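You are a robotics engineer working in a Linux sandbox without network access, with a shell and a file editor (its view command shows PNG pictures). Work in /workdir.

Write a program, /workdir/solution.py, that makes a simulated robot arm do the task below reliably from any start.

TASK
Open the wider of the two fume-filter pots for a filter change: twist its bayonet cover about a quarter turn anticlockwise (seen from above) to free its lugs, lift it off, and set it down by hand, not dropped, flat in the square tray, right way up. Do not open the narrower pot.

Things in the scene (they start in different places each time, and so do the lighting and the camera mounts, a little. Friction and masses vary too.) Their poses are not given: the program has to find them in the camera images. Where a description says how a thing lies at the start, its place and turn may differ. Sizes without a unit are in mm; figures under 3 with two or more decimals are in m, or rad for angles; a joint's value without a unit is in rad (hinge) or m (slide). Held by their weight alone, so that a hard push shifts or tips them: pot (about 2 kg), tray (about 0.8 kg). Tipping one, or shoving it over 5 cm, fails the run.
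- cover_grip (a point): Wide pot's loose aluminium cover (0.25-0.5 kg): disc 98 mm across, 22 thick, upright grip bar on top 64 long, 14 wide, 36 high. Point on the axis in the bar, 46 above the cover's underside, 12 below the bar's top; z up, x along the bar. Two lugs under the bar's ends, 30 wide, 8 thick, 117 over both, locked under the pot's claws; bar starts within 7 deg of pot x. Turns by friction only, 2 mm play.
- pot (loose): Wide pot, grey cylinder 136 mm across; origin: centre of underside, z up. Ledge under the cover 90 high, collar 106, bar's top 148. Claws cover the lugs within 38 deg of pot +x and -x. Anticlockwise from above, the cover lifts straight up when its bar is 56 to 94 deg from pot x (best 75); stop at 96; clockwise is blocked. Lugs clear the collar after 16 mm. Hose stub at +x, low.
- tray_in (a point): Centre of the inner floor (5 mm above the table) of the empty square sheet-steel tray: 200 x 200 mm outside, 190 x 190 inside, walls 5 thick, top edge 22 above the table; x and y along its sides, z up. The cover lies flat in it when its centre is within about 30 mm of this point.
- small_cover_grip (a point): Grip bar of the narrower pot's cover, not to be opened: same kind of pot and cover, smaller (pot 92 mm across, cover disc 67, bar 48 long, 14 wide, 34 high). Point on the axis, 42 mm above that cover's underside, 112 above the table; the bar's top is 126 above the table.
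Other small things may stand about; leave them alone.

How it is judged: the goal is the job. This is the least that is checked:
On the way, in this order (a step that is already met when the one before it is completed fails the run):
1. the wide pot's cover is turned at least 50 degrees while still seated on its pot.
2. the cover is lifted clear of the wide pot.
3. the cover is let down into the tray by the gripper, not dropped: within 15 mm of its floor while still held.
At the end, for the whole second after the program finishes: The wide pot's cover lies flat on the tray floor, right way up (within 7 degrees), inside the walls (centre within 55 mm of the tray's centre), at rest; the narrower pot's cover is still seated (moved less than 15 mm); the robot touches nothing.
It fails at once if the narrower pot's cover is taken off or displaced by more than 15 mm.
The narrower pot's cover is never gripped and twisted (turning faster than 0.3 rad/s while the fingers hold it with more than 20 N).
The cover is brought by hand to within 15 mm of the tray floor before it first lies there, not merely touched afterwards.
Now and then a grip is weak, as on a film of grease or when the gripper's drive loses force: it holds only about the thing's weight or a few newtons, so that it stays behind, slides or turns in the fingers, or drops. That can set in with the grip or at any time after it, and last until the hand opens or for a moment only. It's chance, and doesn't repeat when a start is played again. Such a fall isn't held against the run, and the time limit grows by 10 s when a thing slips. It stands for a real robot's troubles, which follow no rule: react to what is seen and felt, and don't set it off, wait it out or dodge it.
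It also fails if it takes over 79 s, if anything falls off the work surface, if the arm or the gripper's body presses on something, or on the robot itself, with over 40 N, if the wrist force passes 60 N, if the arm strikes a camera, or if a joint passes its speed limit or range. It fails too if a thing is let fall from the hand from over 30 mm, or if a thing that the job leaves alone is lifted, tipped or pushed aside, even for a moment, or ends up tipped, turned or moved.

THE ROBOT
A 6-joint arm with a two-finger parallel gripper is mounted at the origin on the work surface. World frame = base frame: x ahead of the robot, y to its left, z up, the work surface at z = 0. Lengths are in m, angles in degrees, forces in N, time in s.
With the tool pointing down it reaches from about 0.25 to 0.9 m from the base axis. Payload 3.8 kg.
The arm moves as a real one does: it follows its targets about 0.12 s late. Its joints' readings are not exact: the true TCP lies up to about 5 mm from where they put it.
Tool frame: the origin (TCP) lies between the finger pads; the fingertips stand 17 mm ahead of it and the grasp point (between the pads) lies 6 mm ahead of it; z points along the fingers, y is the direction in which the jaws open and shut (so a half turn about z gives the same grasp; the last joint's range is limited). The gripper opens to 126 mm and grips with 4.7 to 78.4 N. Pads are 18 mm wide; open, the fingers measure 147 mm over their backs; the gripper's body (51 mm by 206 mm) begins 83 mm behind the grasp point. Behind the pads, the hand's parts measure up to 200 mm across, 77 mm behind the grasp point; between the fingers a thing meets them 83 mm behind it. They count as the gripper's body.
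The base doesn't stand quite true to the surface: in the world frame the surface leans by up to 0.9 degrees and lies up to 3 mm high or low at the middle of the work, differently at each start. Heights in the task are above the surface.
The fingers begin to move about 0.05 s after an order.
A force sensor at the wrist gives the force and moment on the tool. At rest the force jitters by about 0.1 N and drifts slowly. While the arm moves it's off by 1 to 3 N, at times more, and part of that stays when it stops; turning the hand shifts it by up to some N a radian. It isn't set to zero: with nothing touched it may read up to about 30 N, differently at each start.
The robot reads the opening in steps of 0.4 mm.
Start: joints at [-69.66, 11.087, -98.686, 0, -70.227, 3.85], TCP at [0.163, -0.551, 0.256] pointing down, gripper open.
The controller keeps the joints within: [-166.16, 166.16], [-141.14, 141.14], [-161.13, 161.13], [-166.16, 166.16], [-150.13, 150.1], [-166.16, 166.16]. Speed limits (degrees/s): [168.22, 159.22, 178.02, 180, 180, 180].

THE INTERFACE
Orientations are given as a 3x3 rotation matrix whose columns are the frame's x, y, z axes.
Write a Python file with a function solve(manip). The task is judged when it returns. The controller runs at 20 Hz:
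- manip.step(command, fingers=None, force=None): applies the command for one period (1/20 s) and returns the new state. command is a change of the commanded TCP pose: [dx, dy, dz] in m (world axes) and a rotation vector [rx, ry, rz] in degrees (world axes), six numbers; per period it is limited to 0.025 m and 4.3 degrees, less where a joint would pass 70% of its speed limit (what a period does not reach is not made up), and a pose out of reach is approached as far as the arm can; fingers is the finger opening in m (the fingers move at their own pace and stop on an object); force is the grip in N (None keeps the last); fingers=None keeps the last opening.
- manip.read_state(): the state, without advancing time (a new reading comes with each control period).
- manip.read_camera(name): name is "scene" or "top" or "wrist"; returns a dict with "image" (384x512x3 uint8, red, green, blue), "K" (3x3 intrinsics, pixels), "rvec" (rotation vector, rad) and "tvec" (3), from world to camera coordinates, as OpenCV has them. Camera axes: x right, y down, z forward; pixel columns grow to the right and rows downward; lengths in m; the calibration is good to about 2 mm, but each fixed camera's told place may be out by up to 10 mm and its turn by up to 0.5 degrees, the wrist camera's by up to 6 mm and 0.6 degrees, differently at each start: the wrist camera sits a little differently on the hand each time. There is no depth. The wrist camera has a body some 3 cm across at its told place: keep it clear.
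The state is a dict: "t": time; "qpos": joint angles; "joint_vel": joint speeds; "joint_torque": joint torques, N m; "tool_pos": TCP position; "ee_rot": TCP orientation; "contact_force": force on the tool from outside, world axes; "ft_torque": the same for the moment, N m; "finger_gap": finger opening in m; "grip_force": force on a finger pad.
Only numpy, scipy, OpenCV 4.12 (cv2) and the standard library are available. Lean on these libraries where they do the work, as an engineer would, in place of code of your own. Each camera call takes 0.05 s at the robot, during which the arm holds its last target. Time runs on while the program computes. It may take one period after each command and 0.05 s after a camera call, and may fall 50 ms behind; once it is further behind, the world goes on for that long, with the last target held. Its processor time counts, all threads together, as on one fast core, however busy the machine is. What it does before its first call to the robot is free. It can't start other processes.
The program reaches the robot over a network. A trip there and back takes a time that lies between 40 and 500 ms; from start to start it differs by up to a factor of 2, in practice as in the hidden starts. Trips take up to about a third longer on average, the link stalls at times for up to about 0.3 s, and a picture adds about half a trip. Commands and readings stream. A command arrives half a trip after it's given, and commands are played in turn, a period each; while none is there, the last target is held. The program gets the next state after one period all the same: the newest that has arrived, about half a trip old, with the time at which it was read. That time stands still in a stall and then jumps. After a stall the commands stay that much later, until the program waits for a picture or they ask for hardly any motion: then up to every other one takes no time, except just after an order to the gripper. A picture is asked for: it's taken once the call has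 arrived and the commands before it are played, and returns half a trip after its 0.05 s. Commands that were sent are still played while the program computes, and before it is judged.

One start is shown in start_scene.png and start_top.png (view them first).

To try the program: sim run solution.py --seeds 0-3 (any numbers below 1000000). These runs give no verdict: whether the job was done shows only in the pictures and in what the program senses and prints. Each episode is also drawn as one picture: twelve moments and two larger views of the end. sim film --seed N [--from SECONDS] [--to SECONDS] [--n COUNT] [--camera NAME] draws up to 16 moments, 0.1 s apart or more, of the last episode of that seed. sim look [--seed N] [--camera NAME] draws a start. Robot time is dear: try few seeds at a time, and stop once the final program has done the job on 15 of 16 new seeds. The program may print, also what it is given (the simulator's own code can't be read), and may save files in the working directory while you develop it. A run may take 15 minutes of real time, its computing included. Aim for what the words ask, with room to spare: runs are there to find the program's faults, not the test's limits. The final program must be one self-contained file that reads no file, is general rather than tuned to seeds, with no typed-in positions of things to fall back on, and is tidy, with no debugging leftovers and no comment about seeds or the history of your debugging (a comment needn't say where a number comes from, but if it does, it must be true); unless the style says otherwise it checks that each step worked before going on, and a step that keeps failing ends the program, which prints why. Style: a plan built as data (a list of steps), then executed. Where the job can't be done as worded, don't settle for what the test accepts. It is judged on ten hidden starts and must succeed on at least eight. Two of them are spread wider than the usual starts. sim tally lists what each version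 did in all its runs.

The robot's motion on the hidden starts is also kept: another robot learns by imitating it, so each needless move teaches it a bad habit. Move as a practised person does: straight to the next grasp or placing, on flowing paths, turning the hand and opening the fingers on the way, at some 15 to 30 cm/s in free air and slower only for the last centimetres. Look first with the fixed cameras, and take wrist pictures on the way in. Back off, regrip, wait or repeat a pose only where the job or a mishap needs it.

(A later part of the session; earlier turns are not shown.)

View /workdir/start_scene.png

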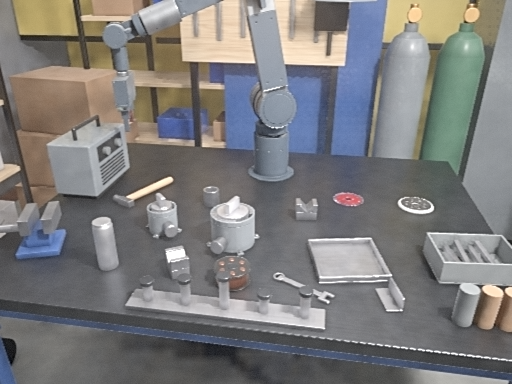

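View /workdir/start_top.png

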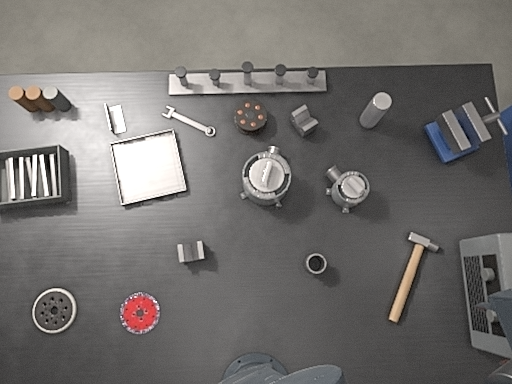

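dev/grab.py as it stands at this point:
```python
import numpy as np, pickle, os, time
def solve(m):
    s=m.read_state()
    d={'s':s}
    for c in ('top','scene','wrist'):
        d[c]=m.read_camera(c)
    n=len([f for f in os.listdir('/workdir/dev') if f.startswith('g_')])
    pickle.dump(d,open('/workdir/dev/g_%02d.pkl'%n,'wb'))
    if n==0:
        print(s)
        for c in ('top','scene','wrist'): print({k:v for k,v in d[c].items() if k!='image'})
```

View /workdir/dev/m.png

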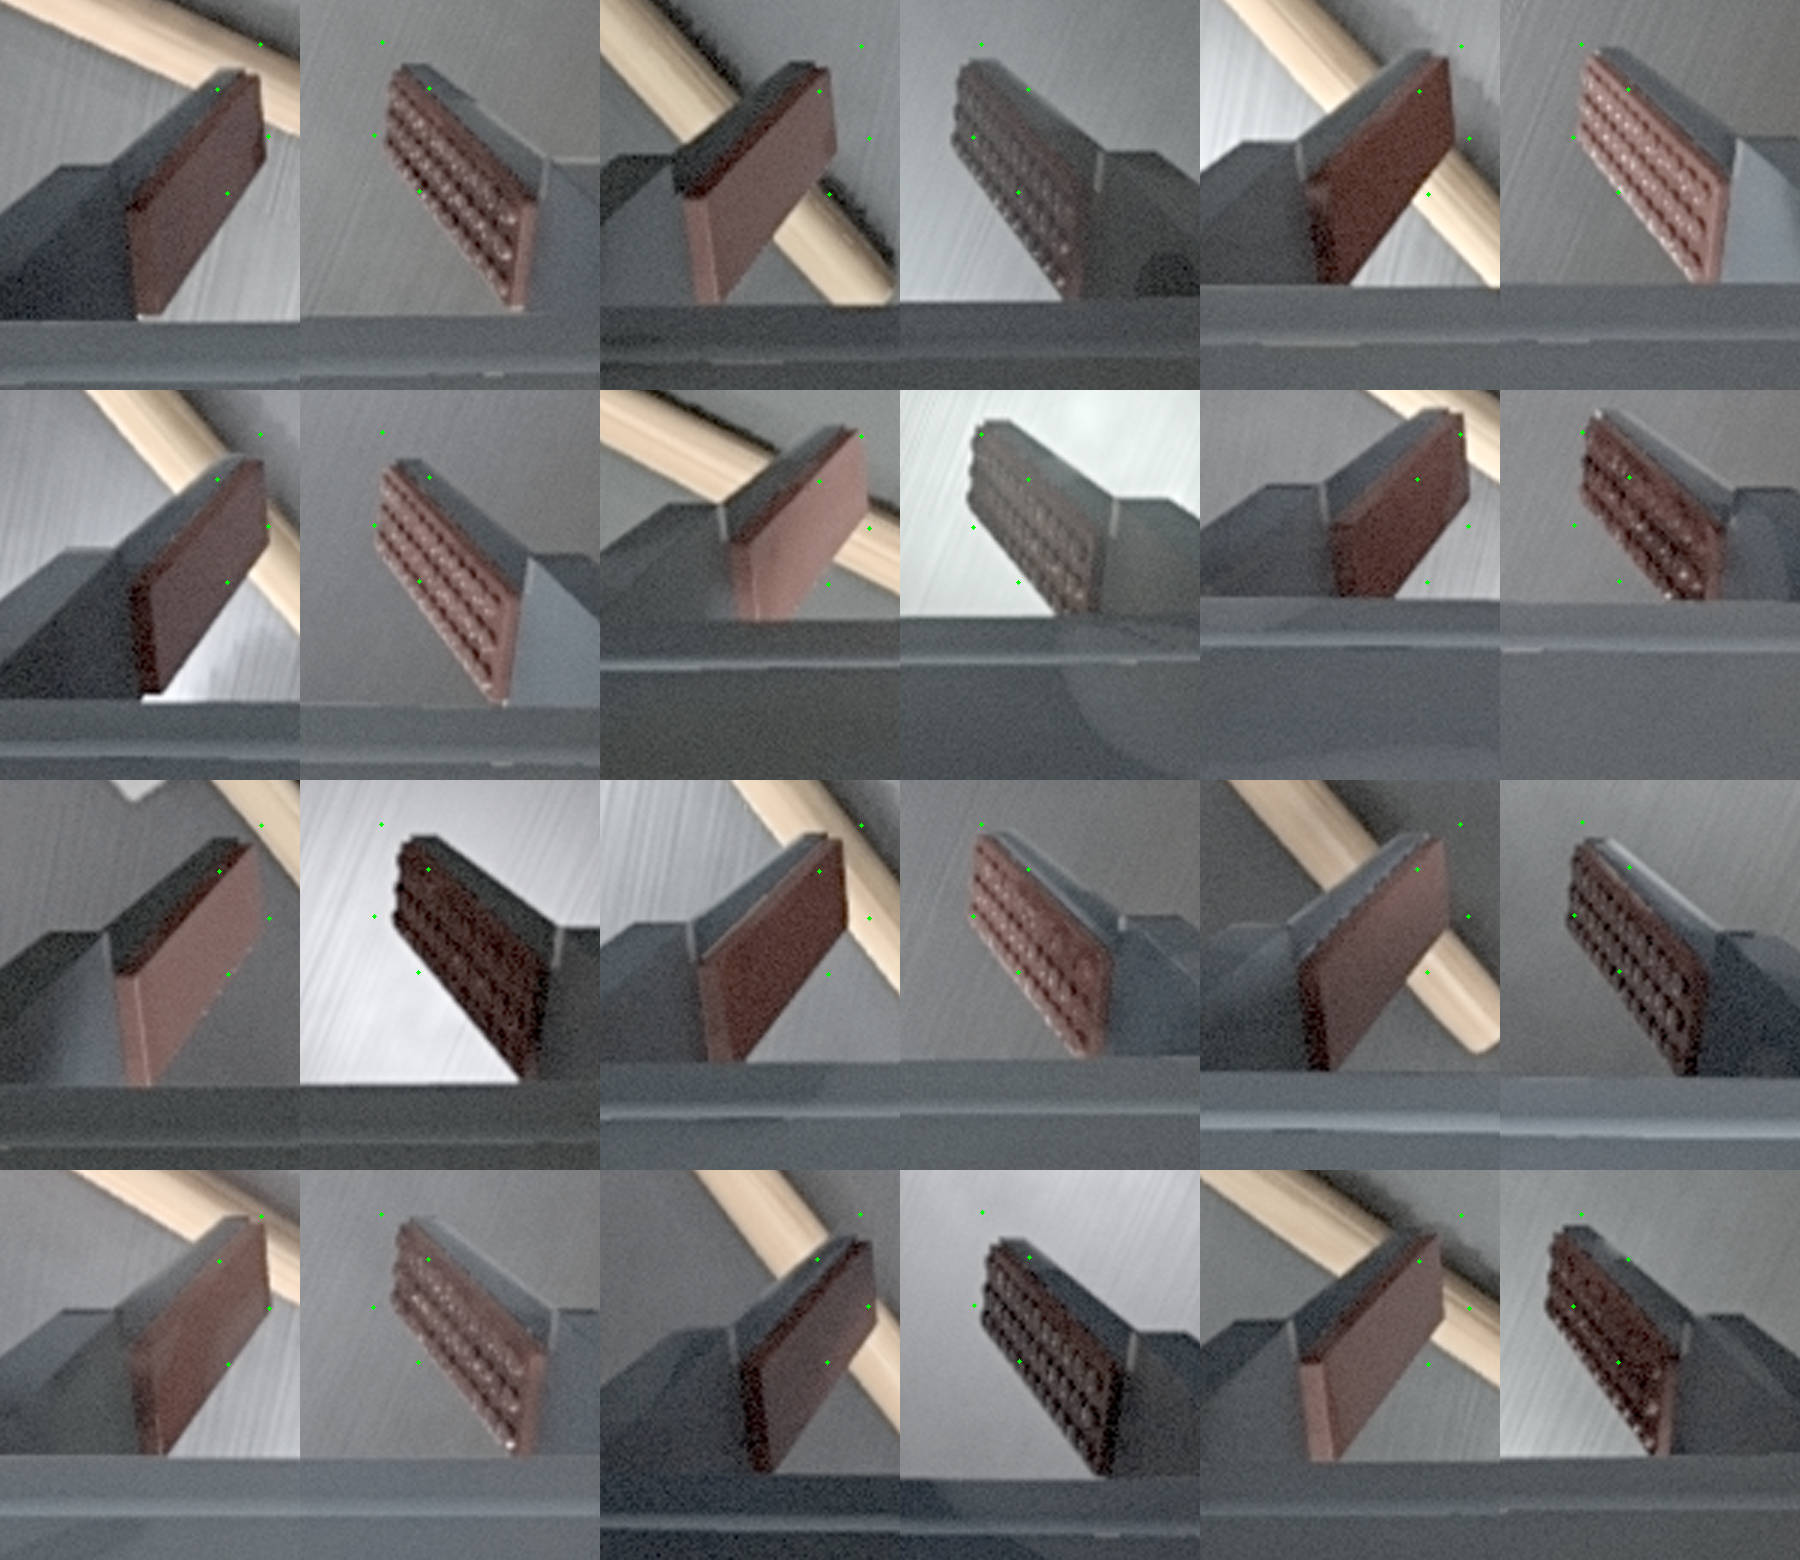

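```bash
cd /workdir; cat > dev/v0.py <<'E'
import cv2,numpy as np,pickle,time
class View:
    def __init__(s,shot):
        s.rgb=shot['image']; s.K=np.array(shot['K']); s.R=cv2.Rodrigues(np.array(shot['rvec']))[0]; s.c=-s.R.T@np.ravel(shot['tvec'])
        s.grey=cv2.cvtColor(s.rgb,cv2.COLOR_RGB2GRAY).astype(np.float32)
    def plane(s,origin,z,size,res):
        H=s.K@s.R@np.column_stack([[res,0,0],[0,res,0],np.array([*origin,z])-s.c])
        return cv2.warpPerspective(s.grey,H,size,flags=cv2.INTER_LINEAR|cv2.WARP_INVERSE_MAP,borderMode=cv2.BORDER_REPLICATE)
    def proj(s,P):
        q=(P-s.c)@(s.K@s.R).T
        return q[...,:2]/q[...,2:]
def ugrad(im,soft):
    im=cv2.GaussianBlur(im,(0,0),.7)
    gx=cv2.Sobel(im,cv2.CV_32F,1,0)/8;gy=cv2.Sobel(im,cv2.CV_32F,0,1)/8
    n=np.sqrt(gx*gx+gy*gy+soft**2)
    return gx/n,gy/n
def ring(gx,gy,r):
    n=int(r+3);y,x=np.mgrid[-n:n+1,-n:n+1].astype(np.float32);d=np.hypot(x,y)+1e-6
    w=np.exp(-.5*((d-r)/.6)**2);w/=w.sum()
    return -(cv2.filter2D(gx,-1,w*x/d)+cv2.filter2D(gy,-1,w*y/d))
def pot(v):
    res=.0025;o=np.array([.1,-.7])
    im=v.plane(o,.11,(340,560),res);gx,gy=ugrad(im,4)
    sc=ring(gx,gy,.048/res)+ring(gx,gy,.068/res)
    out=[]
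    for k in range(2):
        _,m,_,p=cv2.minMaxLoc(sc);out.append((m,o+np.array(p)*res));cv2.circle(sc,p,16,-9,-1)
    return out
if __name__=='__main__':
  for i in range(16):
    d=pickle.load(open('dev/g_%02d.pkl'%i,'rb'));v=View(d['top']);t=time.time();print(i,pot(v),time.time()-t)
E
python3 dev/v0.py
cat > dev/hover.py <<'E'
import sys;sys.path.insert(0,'/workdir/dev')
import os
from scipy.spatial.transform import Rotation as Rot
E
sed '/^if __name__/,$d' dev/v0.py >> dev/hover.py
cat >> dev/hover.py <<'E'
def solve(m):
    d={};d['top']=m.read_camera('top');s=m.read_state()
    xy=pot(View(d['top']))[0][1]
    p=s['tool_pos'].copy();R=Rot.from_matrix(s['ee_rot']);log=[]
    def go(q,yaw,T):
        nonlocal p,R
        R1=Rot.from_euler('xz',[180,yaw],degrees=True);rv=(R1*R.inv()).as_rotvec(degrees=True);n=int(T*20);u0=0
        for k in range(1,n+1):
            u=k/n;u=u*u*(3-2*u)
            s=m.step([*((q-p)*(u-u0)),*(rv*(u-u0))]);u0=u;log.append((p+(q-p)*u,s))
        p=q;R=R1
    go(np.array([*xy,.22]),0,3.)
    d['w0']=m.read_camera('wrist');d['s0']=m.read_state()
    d['w1']=m.read_camera('wrist');d['s1']=m.read_state()
    go(np.array([*xy,.22]),75,1.5)
    for k in range(4):m.step([0]*6)
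    d['w2']=m.read_camera('wrist');d['s2']=m.read_state();d['log']=log
    print(p,d['s0']['tool_pos'],d['s1']['tool_pos'],d['s2']['tool_pos'])
    n=len([f for f in os.listdir('/workdir/dev') if f.startswith('h_')])
    pickle.dump(d,open('/workdir/dev/h_%02d.pkl'%n,'wb'))
E
```

```text
0 [(1.738686442375183, array([0.515 , 0.0475])), (0.6252249479293823, array([ 0.545 , -0.2825]))] 0.3594193458557129
1 [(1.6481893062591553, array([ 0.6075, -0.2875])), (0.5646604299545288, array([ 0.5675, -0.035 ]))] 0.32950520515441895
2 [(1.603694200515747, array([ 0.5475, -0.2875])), (0.689602255821228, array([0.59  , 0.6675]))] 0.3113689422607422
3 [(1.6305952072143555, array([0.58  , 0.2725])), (0.7645845413208008, array([ 0.5825, -0.3375]))] 0.34492039680480957
4 [(1.7787742614746094, array([0.58  , 0.2875])), (0.8462854623794556, array([ 0.56  , -0.3375]))] 0.3505735397338867
5 [(1.7321672439575195, array([ 0.575, -0.035])), (0.856769859790802, array([0.6   , 0.3175]))] 0.3387765884399414
6 [(1.7450339794158936, array([0.655, 0.055])), (0.8230715990066528, array([0.5175, 0.3   ]))] 0.34304332733154297
7 [(1.6486177444458008, array([0.58, 0.08])), (0.7461897134780884, array([ 0.5575, -0.2875]))] 0.3364393711090088
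8 [(1.68379545211792, array([0.5025, 0.3425])), (0.6486283540725708, array([0.5725, 0.69  ]))] 0.33847999572753906
9 [(1.7104406356811523, array([0.5125, 0.0325])), (0.6436242461204529, array([ 0.615, -0.25 ]))] 0.34508609771728516
10 [(1.6152021884918213, array([0.4625, 0.31  ])), (0.6350138187408447, array([0.5775, 0.6525]))] 0.33446812629699707
11 [(1.798405408859253, array([0.455, 0.02 ])), (0.75880366563797, array([ 0.57 , -0.365]))] 0.34205102920532227
12 [(1.6834667921066284, array([0.655 , 0.1275])), (0.7022556066513062, array([0.59, 0.64]))] 0.3388814926147461
13 [(1.6791491508483887, array([0.59  , 0.0925])), (0.6764333248138428, array([ 0.4975, -0.28  ]))] 0.3313744068145752
14 [(1.7154855728149414, array([0.6   , 0.3025])), (0.6177634000778198, array([0.6025, 0.575 ]))] 0.3371603488922119
15 [(1.6418542861938477, array([ 0.605, -0.36 ])), (0.6449737548828125, array([ 0.555 , -0.0075]))] 0.34104299545288086
```

```bash
cd /workdir; sim run dev/hover.py --seeds 1-7; python3 -c "
import cv2,numpy as np,pickle
D=[pickle.load(open('dev/h_%02d.pkl'%i,'rb')) for i in range(7)]
a=[d[k]['image'][...,::-1] for d in D[:6] for k in ('w0','w2')]
cv2.imwrite('dev/m.png',np.vstack([np.hstack(a[i*4:i*4+4]) for i in range(3)]))
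for c,s in D[0]['log'][::4]: print(s['t'],c.round(4),s['tool_pos'].round(4),s['contact_force'].round(1),s['ft_torque'].round(2))
"
```

View /workdir/dev/m.png

```text
seed 1: ran (7.88 s, 0.12 s of it while the program computed)
  peaks (forces smoothed over 0.04 s; joint_speed as a share of its limit): {'wrist_N': 0.65, 'joint_speed': 0.41}
  printed:
    [ 0.6075 -0.2875  0.22  ] [ 0.60730967 -0.2874855   0.22023533] [ 0.60728256 -0.28747388  0.22023601] [ 0.60736917 -0.28751117  0.22073854]
seed 2: ran (7.94 s, 0.11 s of it while the program computed)
  peaks (forces smoothed over 0.04 s; joint_speed as a share of its limit): {'wrist_N': 0.99, 'joint_speed': 0.41}
  printed:
    [0.58   0.2725 0.22  ] [0.57933303 0.27191148 0.22130318] [0.57987058 0.27220284 0.22109152] [0.58038426 0.27196723 0.2217194 ]
seed 3: ran (7.35 s, 0.08 s of it while the program computed)
  peaks (forces smoothed over 0.04 s; joint_speed as a share of its limit): {'wrist_N': 0.66, 'joint_speed': 0.41}
  printed:
    [ 0.5475 -0.2875  0.22  ] [ 0.54771733 -0.28766552  0.22026857] [ 0.54740098 -0.2875238   0.22027098] [ 0.54765457 -0.28764301  0.22078025]
seed 4: ran (7.45 s, 0.12 s of it while the program computed)
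  peaks (forces smoothed over 0.04 s; joint_speed as a share of its limit): {'wrist_N': 1.22, 'joint_speed': 0.41}
  printed:
    [0.58   0.2875 0.22  ] [0.57933629 0.28753532 0.22118529] [0.57962814 0.2877057  0.22073677] [0.57980538 0.28780839 0.22032722]
seed 5: ran (8.26 s, 0.12 s of it while the program computed)
  peaks (forces smoothed over 0.04 s; joint_speed as a share of its limit): {'wrist_N': 0.77, 'joint_speed': 0.41}
  printed:
    [ 0.575 -0.035  0.22 ] [ 0.57523782 -0.03577107  0.22088829] [ 0.57550898 -0.03577297  0.22150357] [ 0.57528991 -0.03577545  0.22091607]
seed 6: ran (7.64 s, 0.09 s of it while the program computed)
  peaks (forces smoothed over 0.04 s; joint_speed as a share of its limit): {'wrist_N': 1.0, 'joint_speed': 0.41}
  printed:
    [0.655 0.055 0.22 ] [0.65454294 0.05508397 0.220182  ] [0.65503594 0.0551609  0.22097112] [0.65467991 0.05511024 0.22022544]
seed 7: ran (7.83 s, 0.08 s of it while the program computed)
  peaks (forces smoothed over 0.04 s; joint_speed as a share of its limit): {'wrist_N': 1.04, 'joint_speed': 0.41}
  printed:
    [0.58 0.08 0.22] [0.57967213 0.079969   0.22011183] [0.58006877 0.08005187 0.22067522] [0.5796252  0.0799582  0.21999134]
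seed 1 drawn, picture: /workdir/pics/film_23_1.png
seed 2 drawn, picture: /workdir/pics/film_23_2.png
seed 3 drawn, picture: /workdir/pics/film_23_3.png
seed 4 drawn, picture: /workdir/pics/film_23_4.png
seed 5 drawn, picture: /workdir/pics/film_23_5.png
seed 6 drawn, picture: /workdir/pics/film_23_6.png
seed 7 drawn, picture: /workdir/pics/film_23_7.png
7 run
0.4833 [ 0.1636 -0.5512  0.2551] [ 0.1632 -0.5514  0.2552] [ 0.7 -5.3 -2.5] [ 0.01 -0.    0.02]
0.6833 [ 0.172  -0.5462  0.2545] [ 0.1632 -0.5514  0.2552] [ 0.8 -5.2 -2.5] [ 0.01 -0.    0.02]
0.8833 [ 0.1902 -0.5354  0.253 ] [ 0.1633 -0.5513  0.2552] [ 0.1 -5.3 -2.9] [0.   0.04 0.01]
1.0833 [ 0.2168 -0.5196  0.2509] [ 0.1733 -0.5477  0.2576] [ 0.1 -5.6 -1.7] [-0.03  0.02  0.01]
1.2833 [ 0.25   -0.4998  0.2483] [ 0.1935 -0.5338  0.2541] [ 0.8 -4.9 -2.2] [0.   0.02 0.  ]
1.4833 [ 0.2884 -0.477   0.2453] [ 0.2214 -0.5169  0.2512] [ 1.1 -4.9 -1.9] [-0.    0.02  0.  ]
1.6833 [ 0.3303 -0.4521  0.2419] [ 0.2554 -0.4967  0.2487] [ 0.3 -5.1 -2.5] [ 0.    0.02 -0.01]
1.8833 [ 0.3743 -0.426   0.2385] [ 0.2941 -0.4736  0.2462] [ 0.3 -4.4 -1.4] [ 0.    0.02 -0.02]
2.0833 [ 0.4186 -0.3997  0.235 ] [ 0.3354 -0.4474  0.2454] [ 1.8 -4.2 -2.1] [ 0.01  0.02 -0.03]
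2.2833 [ 0.4617 -0.3741  0.2315] [ 0.3774 -0.4194  0.24  ] [ 1.8 -4.6 -1.6] [ 0.01  0.02 -0.03]
2.4833 [ 0.5021 -0.3501  0.2283] [ 0.4216 -0.3935  0.2369] [ 1.7 -4.9 -2.8] [ 0.    0.02 -0.04]
2.6833 [ 0.5381 -0.3287  0.2255] [ 0.4646 -0.3683  0.2336] [ 1.  -5.7 -1.7] [ 0.    0.02 -0.06]
2.8833 [ 0.5682 -0.3109  0.2231] [ 0.5054 -0.3452  0.2306] [ 0.6 -4.4 -2.2] [ 0.    0.02 -0.07]
3.0833 [ 0.5908 -0.2974  0.2213] [ 0.5422 -0.3251  0.2276] [ 0.7 -4.8 -3.2] [ 0.01  0.03 -0.06]
3.2833 [ 0.6043 -0.2894  0.2203] [ 0.5718 -0.3086  0.2235] [ 1.6 -4.3 -2.9] [ 0.    0.   -0.07]
4.3667 [ 0.6075 -0.2875  0.22  ] [ 0.6073 -0.2875  0.2202] [ 0.8 -4.5 -2.6] [-0.02  0.03 -0.06]
4.5667 [ 0.6075 -0.2875  0.22  ] [ 0.6073 -0.2875  0.2202] [ 0.8 -4.4 -2.7] [-0.02  0.03 -0.07]
4.7667 [ 0.6075 -0.2875  0.22  ] [ 0.6073 -0.2875  0.2202] [ 1.  -4.6 -2.4] [-0.01  0.04 -0.08]
4.9667 [ 0.6075 -0.2875  0.22  ] [ 0.6078 -0.2877  0.2207] [ 0.8 -5.5 -2.3] [-0.02  0.03 -0.08]
5.1667 [ 0.6075 -0.2875  0.22  ] [ 0.6078 -0.2877  0.2207] [ 0.7 -4.8 -2.1] [-0.03  0.04 -0.08]
5.3667 [ 0.6075 -0.2875  0.22  ] [ 0.6078 -0.2877  0.2207] [ 0.6 -4.8 -2.5] [-0.03  0.04 -0.09]
5.5667 [ 0.6075 -0.2875  0.22  ] [ 0.6078 -0.2877  0.2207] [ 2.  -4.2 -1.9] [-0.04  0.03 -0.07]
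5.7667 [ 0.6075 -0.2875  0.22  ] [ 0.6078 -0.2877  0.2207] [ 0.6 -4.4 -2.6] [-0.05  0.03 -0.06]
```

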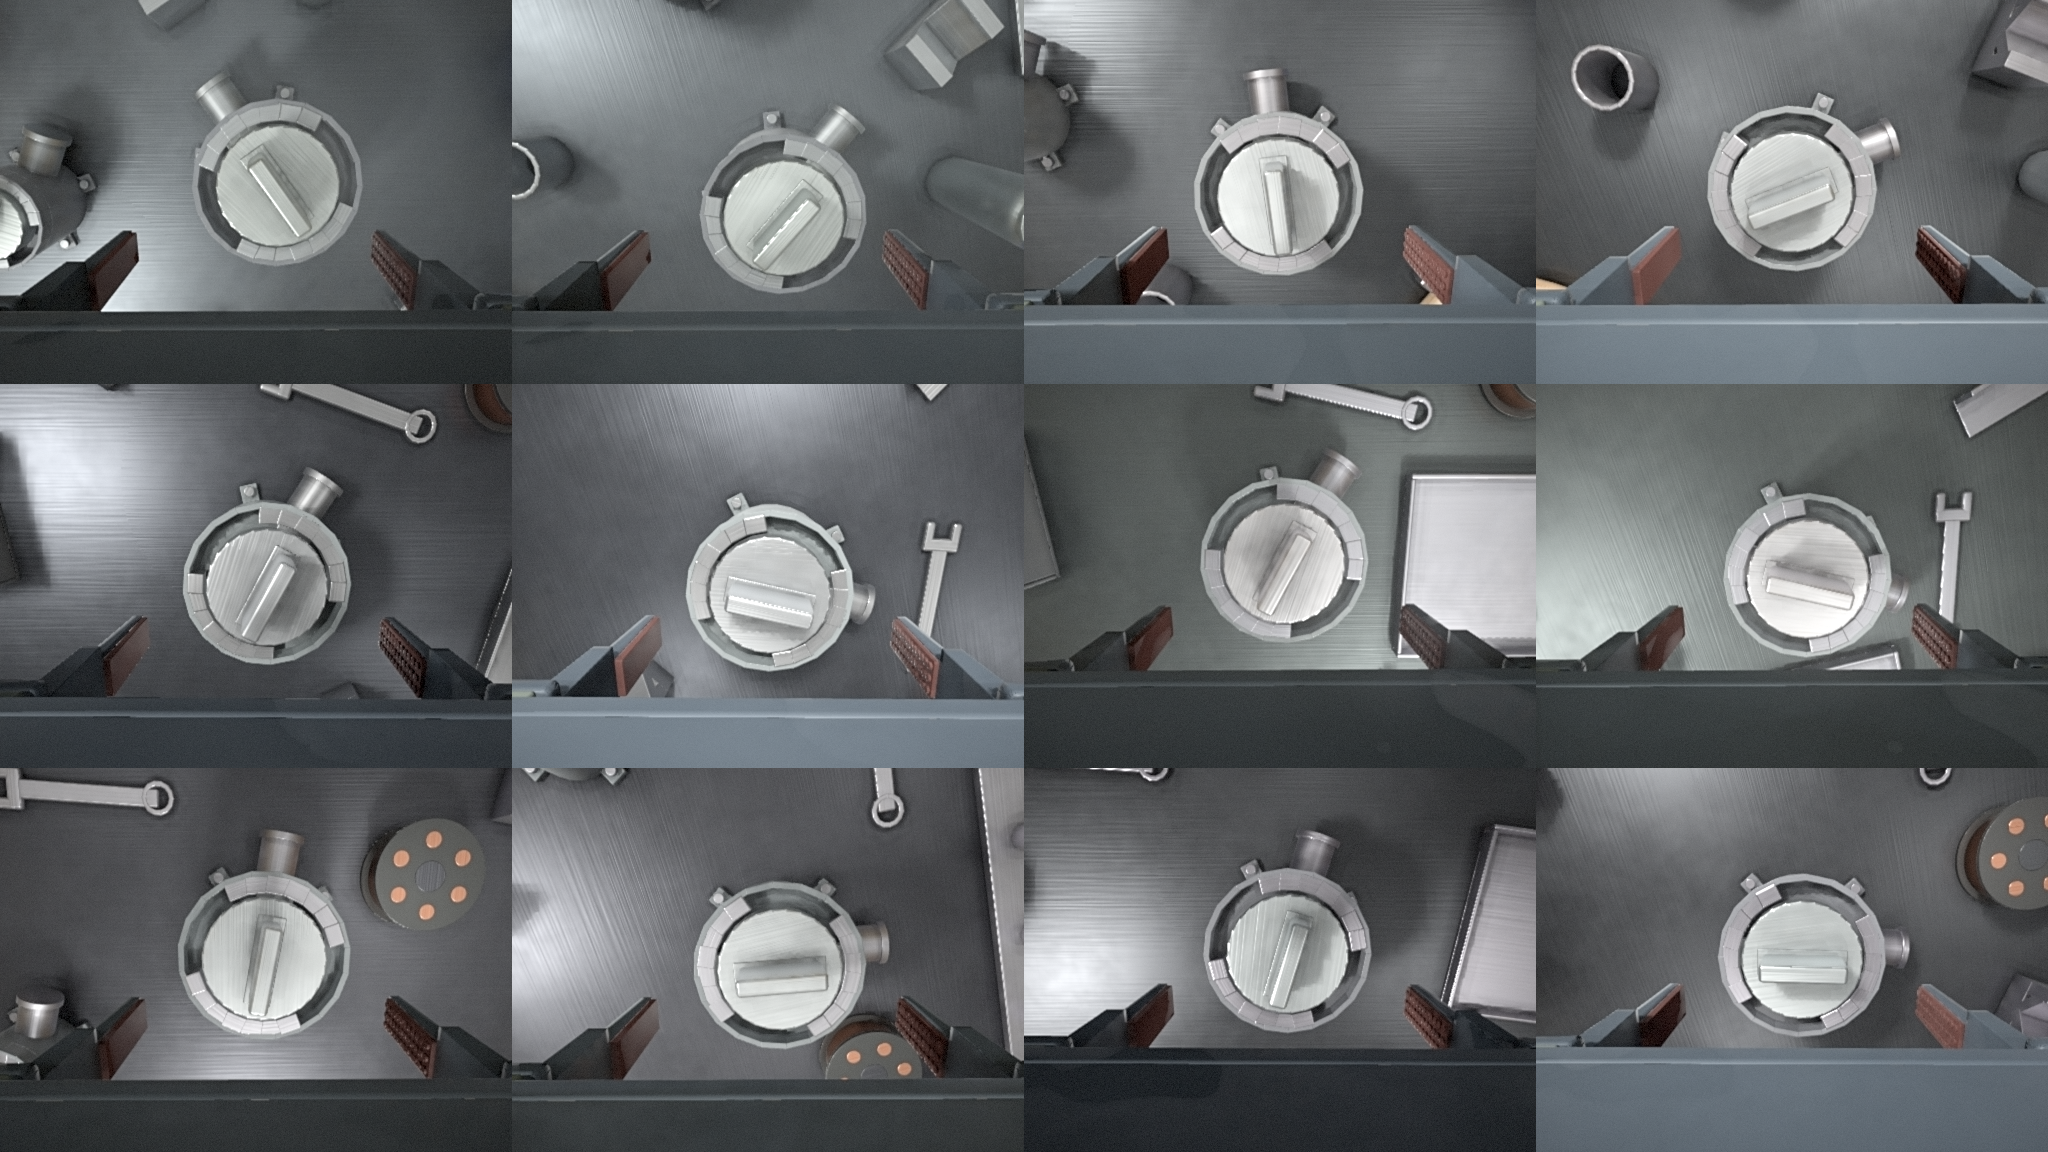

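```bash
cd /workdir; cat > dev/t1.py <<'E'
import sys;sys.path.insert(0,'dev')
from v0 import *
a=[]
for i in range(6):
    d=pickle.load(open('dev/h_%02d.pkl'%i,'rb'));v=View(d['w1']);o=d['s1']['tool_pos'][:2]-.11
    im=v.plane(o,.11,(220,220),.001);gx,gy=ugrad(im,4)
    sc=ring(gx,gy,49)+ring(gx,gy,68);_,m,_,p=cv2.minMaxLoc(sc);c=o+np.array(p)*.001
    im=v.plane(c-.075,.11,(600,600),.00025)[::-1]
    im=cv2.cvtColor(im.astype('uint8'),cv2.COLOR_GRAY2BGR)
    for r in (49,68):
        for t in np.arange(0,6.28,.2): cv2.circle(im,(int(300+4*r*np.cos(t)),int(300+4*r*np.sin(t))),1,(0,0,255),-1)
    a.append(im);print(m)
cv2.imwrite('dev/m.png',np.vstack([np.hstack(a[i*3:i*3+3]) for i in range(2)]))
E
python3 dev/t1.py
```

View /workdir/dev/m.png

```text
1.7323076725006104
1.817725658416748
1.7952560186386108
1.736678123474121
1.6793419122695923
1.575230598449707
```

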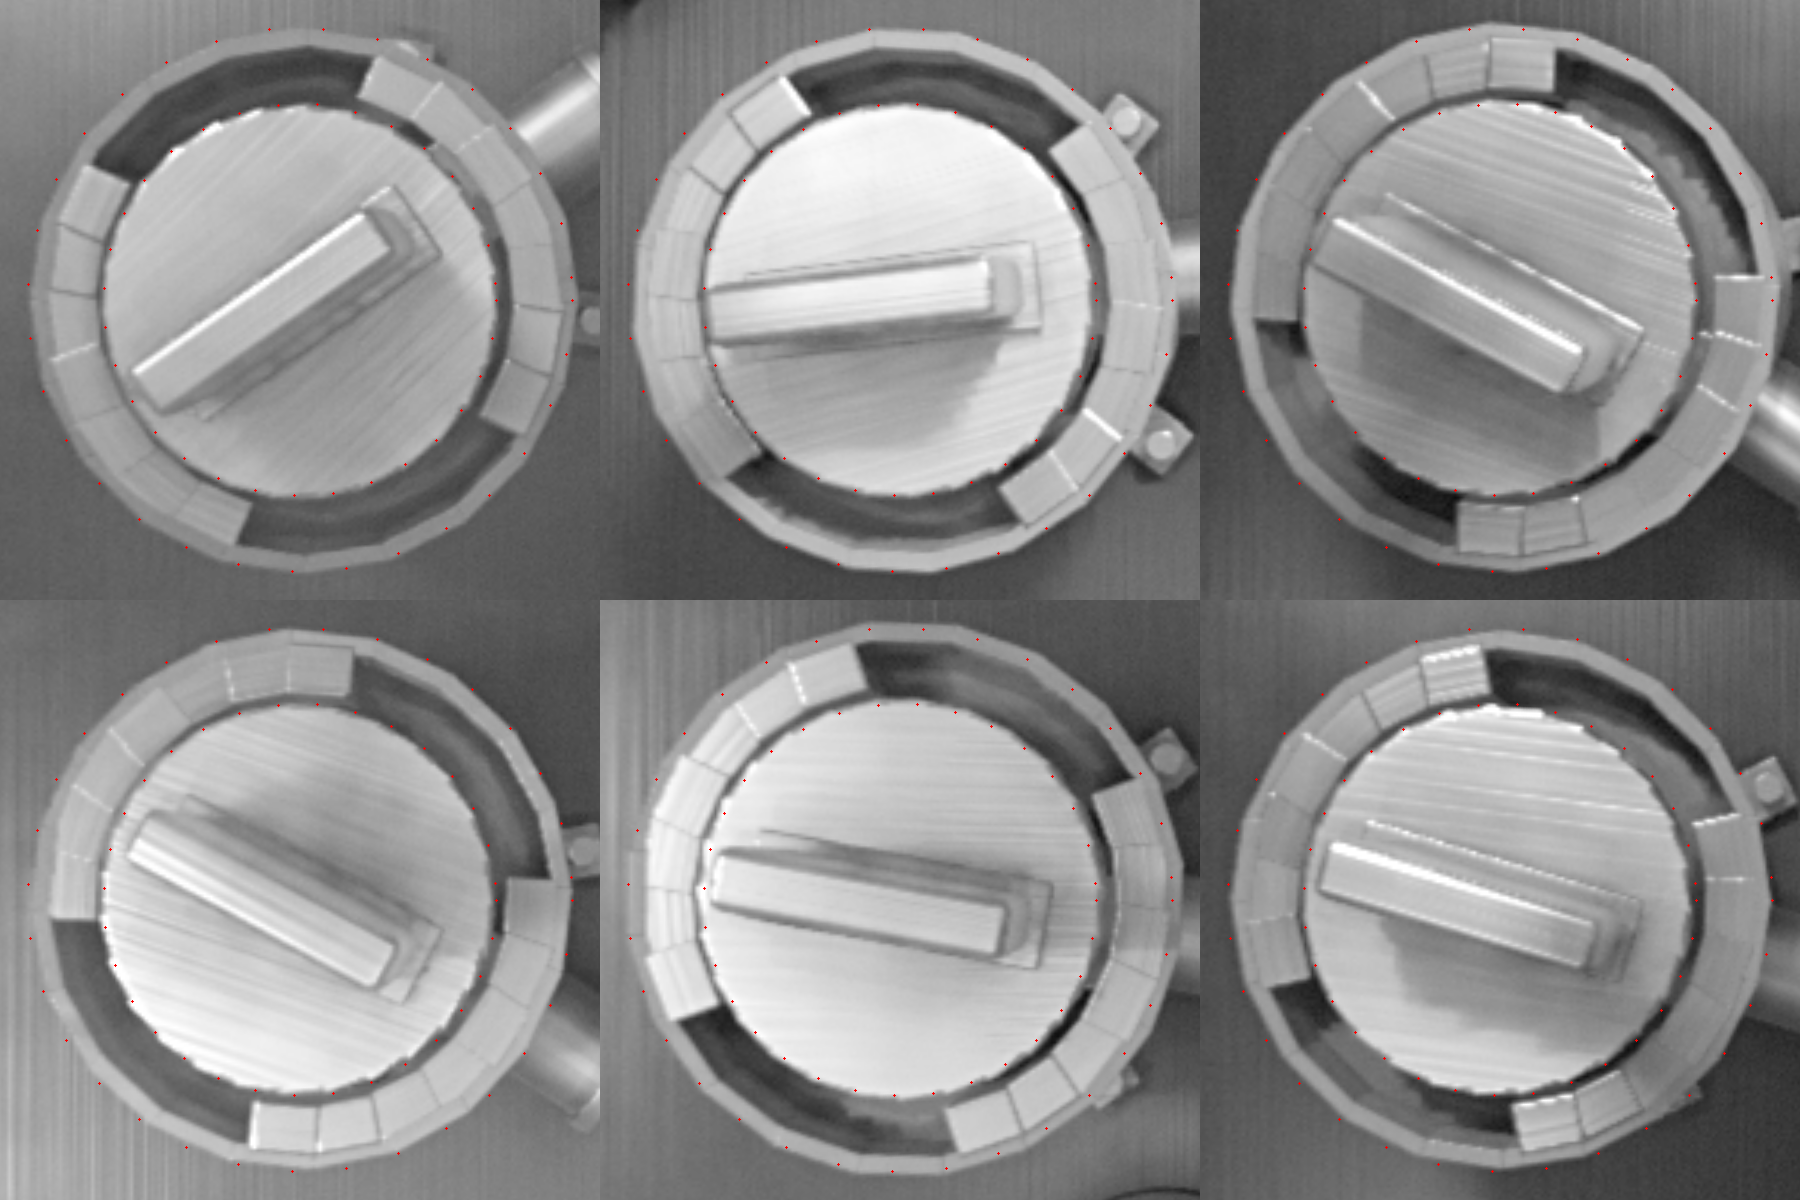

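```bash
cd /workdir; cat > dev/vis.py <<'E'
import cv2
import numpy as np
from scipy.optimize import least_squares
cv2.setNumThreads(1)
DISC_R=.049;POT_R=.068;DISC_H=.022;BAR_TOP=.058;LEDGE=.090;COLLAR=.106
def unit(angle):
    a = np.radians(angle)
    return np.stack([np.cos(a), np.sin(a), np.zeros_like(a)], -1)

def gradients(img, soft, blur=0.7):
    img = cv2.GaussianBlur(img, (0, 0), blur)
    g = np.dstack([cv2.Sobel(img, cv2.CV_32F, 1, 0), cv2.Sobel(img, cv2.CV_32F, 0, 1)]) / 8
    return g / np.sqrt((g * g).sum(2, keepdims=True) + soft ** 2)

def sample(img, uv):
    flat = uv.reshape(-1, uv.shape[-2], 2).astype(np.float32)
    return cv2.remap(img, flat, None, cv2.INTER_LINEAR).reshape(uv.shape[:-1] + img.shape[2:])

def grid_search(score, start, spans, counts, rounds=3):
    best, spans, counts = np.array(start, float), np.array(spans, float), np.array(counts)
    for _ in range(rounds):
        axes = [np.linspace(b - s, b + s, n) for b, s, n in zip(best, spans, counts)]
        trials = np.stack(np.meshgrid(*axes), -1).reshape(-1, len(best))
        values = score(trials)
        best = trials[values.argmax()]
        spans, counts = 2 * spans / (counts - 1), np.full(len(best), 7)
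    return best, float(values.max())

class View:
    def __init__(self, shot):
        self.rgb = np.asarray(shot["image"], np.float32)
        self.grey = cv2.cvtColor(self.rgb, cv2.COLOR_RGB2GRAY)
        rot = cv2.Rodrigues(np.asarray(shot["rvec"], float))[0]
        self.eye = -rot.T @ np.ravel(shot["tvec"])
        self.kr = np.asarray(shot["K"]) @ rot
    def project(self, points):
        q = (points - self.eye) @ self.kr.T
        return q[..., :2] / q[..., 2:]
    def plan(self, corner, z, size, res):
        h = self.kr @ np.column_stack([[res, 0, 0], [0, res, 0], np.append(corner, z) - self.eye])
        return cv2.warpPerspective(self.grey, h, size, flags=cv2.INTER_LINEAR | cv2.WARP_INVERSE_MAP, borderMode=cv2.BORDER_REPLICATE)
    def across(self, grad, points, tangents):
        uv = self.project(points)
        t = self.project(points + 1e-3 * tangents) - uv
        g = sample(grad, uv)
        return (g[..., 0] * t[..., 1] - g[..., 1] * t[..., 0]) / np.linalg.norm(t, axis=-1)

def segments(lines, step):
    pts,tan=[],[]
    for a,b in np.array(lines,float):
        L=np.linalg.norm(b-a);n=max(2,int(L/step))
        pts.append(np.linspace(a,b,n));tan.append(np.tile((b-a)/L,(n,1)))
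    return np.vstack(pts),np.vstack(tan)

PW,PT,PB=.009,.017,-.020
def padmodel(gap):
    lines=[];inside=[];outside=[]
    for s in (-1,1):
        y=s*gap/2
        lines+=[[(-PW*.9,y,PT),(PW*.9,y,PT)],[(-PW,y,PT-.001),(-PW,y,-.008)]]
        inside+=[(x,y,z) for x in np.linspace(-PW+.0012,PW-.0012,5) for z in np.linspace(-.008,PT-.002,6)]
        outside+=[(x,y,PT+.003) for x in np.linspace(-PW,PW,6)]+[(-PW-.002,y,z) for z in np.linspace(-.008,PT,6)]+[(PW+.001,y+s*.004,z) for z in np.linspace(-.008,PT,8)]
    return *segments(lines,.0012),np.array(inside),np.array(outside)
def calibrate(view,state):
    R,p=state['ee_rot'],state['tool_pos']
    pts,tan,ins,out=padmodel(state['finger_gap'])
    pts,ins,out=[a@R.T+p for a in (pts,ins,out)];tan=tan@R.T
    rgb=cv2.GaussianBlur(view.rgb,(0,0),.8)
    red=np.clip((rgb[...,0]-rgb[...,1])/(rgb[...,0]+rgb[...,1]+15)/.1,0,1)
    grad=gradients(view.grey,5)
    def score(d):
        d=d[:,None]
        return np.abs(view.across(grad,pts-d,tan)).mean(1)+sample(red,view.project(ins-d)).mean(1)-sample(red,view.project(out-d)).mean(1)
    return grid_search(score,[0,0,0],[.009]*3,[15,15,11])

def fit_disc(view,c):
    """c: approx centre of the disc's top face"""
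    grad=gradients(view.grey,25)
    ang=np.arange(0,360,3.);rad=np.arange(DISC_R-.004,DISC_R+.004,.0001)
    pts=c+unit(ang)[:,None]*rad[:,None]
    e=view.across(grad,pts,unit(ang+90)[:,None])
    k=e.argmax(1);edge=pts[np.arange(len(ang)),k][e.max(1)>.15]
    f=least_squares(lambda q:np.linalg.norm(edge[:,:2]-q[:2],axis=1)-q[2],[*c[:2],DISC_R],loss='cauchy',f_scale=.0003,x_scale=.001)
    return view.eye+(np.array([*f.x[:2],c[2]])-view.eye)*DISC_R/f.x[2],np.sum(np.abs(f.fun)<.0006)/len(ang),f.x[2]
E
cat > dev/t2.py <<'E'
import sys;sys.path.insert(0,'dev')
import pickle,time,v0
from vis import *
np.set_printoptions(precision=1,suppress=True)
a=[]
for i in range(7):
    d=pickle.load(open('dev/h_%02d.pkl'%i,'rb'));raw=[];cal=[];Rs=[];ds=[]
    for w,s in (('w1','s1'),('w2','s2')):
        v=View(d[w]);s=d[s];t=time.time();off,q=calibrate(v,s);t=time.time()-t
        R=s['ee_rot'];Rs.append(R);ds.append(R.T@off)
        im=cv2.resize(((v.rgb[...,::-1]/255.)**.7*255).astype('uint8'),None,fx=4,fy=4,interpolation=cv2.INTER_CUBIC)
        pts,tan,ins,out=padmodel(s['finger_gap'])
        for P,col in ((pts,(0,255,0)),(ins,(255,255,0)),(out,(255,0,0))):
            for u in v.project(P@R.T+s['tool_pos']-off): cv2.circle(im,tuple(int(x) for x in (u+.5)*4),1,col,-1)
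        a.append(np.hstack([im[820:1260,340:640],im[820:1260,1420:1720]]))
        v.eye=v.eye+off
        o=s['tool_pos'][:2]-.11;gx,gy=v0.ugrad(v.plan(o,.11,(220,220),.001),4)
        _,m,_,p=cv2.minMaxLoc(v0.ring(gx,gy,49)+v0.ring(gx,gy,68));c=np.array([*(o+np.array(p)*.001),.11])
        c,qq,r=fit_disc(v,c);cal.append(c)
        print(i,'off',R.T@off*1e3,round(q,2),'disc',c*1e3,round(qq,2),round(t,3))
    e=np.linalg.solve((Rs[0]-Rs[1])[:2,:2],(cal[0]-cal[1])[:2]);print('   residual tool-frame bias',e*1e3)
cv2.imwrite('dev/m.png',np.vstack([np.hstack(a[i*3:i*3+3]) for i in range(4)]))
E
python3 dev/t2.py
```

View /workdir/dev/m.png

```text
0 off [0.3 4.4 5.4] 1.49 disc [ 612.1 -305.5  103.5] 0.92 0.085
0 off [2.1 4.9 3.2] 1.46 disc [ 614.9 -308.8  105.7] 0.91 0.07
   residual tool-frame bias [-3.5  0.1]
1 off [-0.4  0.9  3.6] 1.84 disc [ 543.  -283.6  104.2] 0.8 0.121
1 off [-0.9  0.7  3.8] 1.59 disc [ 543.6 -286.2  105.2] 0.88 0.074
   residual tool-frame bias [-2. -1.]
2 off [ 3.4 -0.6  2. ] 1.29 disc [572.2 264.9 108.4] 0.78 0.073
2 off [ 2.9 -0.3  1.2] 1.33 disc [573.6 262.  108.7] 0.82 0.072
   residual tool-frame bias [-2.6 -0.6]
3 off [-1.7 -0.1 -1.6] 1.57 disc [586.3 285.7 108.5] 0.9 0.07
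3 off [-2.5  0.7 -2.4] 1.68 disc [586.7 281.7 108.9] 0.92 0.073
   residual tool-frame bias [-2.8 -1.7]
4 off [-0.  -1.1  5.8] 1.55 disc [656.1  52.4 108.9] 0.91 0.069
4 off [-0.3 -1.   5.6] 1.43 disc [656.8  49.6 109.4] 0.93 0.07
   residual tool-frame bias [-2.2 -1. ]
5 off [-5.  -0.7 -0.4] 1.73 disc [575.4 -38.6 105.5] 0.83 0.072
5 off [-4.8 -0.2 -0.6] 1.71 disc [577.  -40.4 105.3] 0.84 0.067
   residual tool-frame bias [-2.   0.1]
6 off [0.4 2.  3. ] 1.7 disc [581.1  76.7 110.3] 0.93 0.071
6 off [-0.2  1.5  2.8] 1.82 disc [581.2  74.3 110.7] 0.93 0.071
   residual tool-frame bias [-1.6 -1.1]
```

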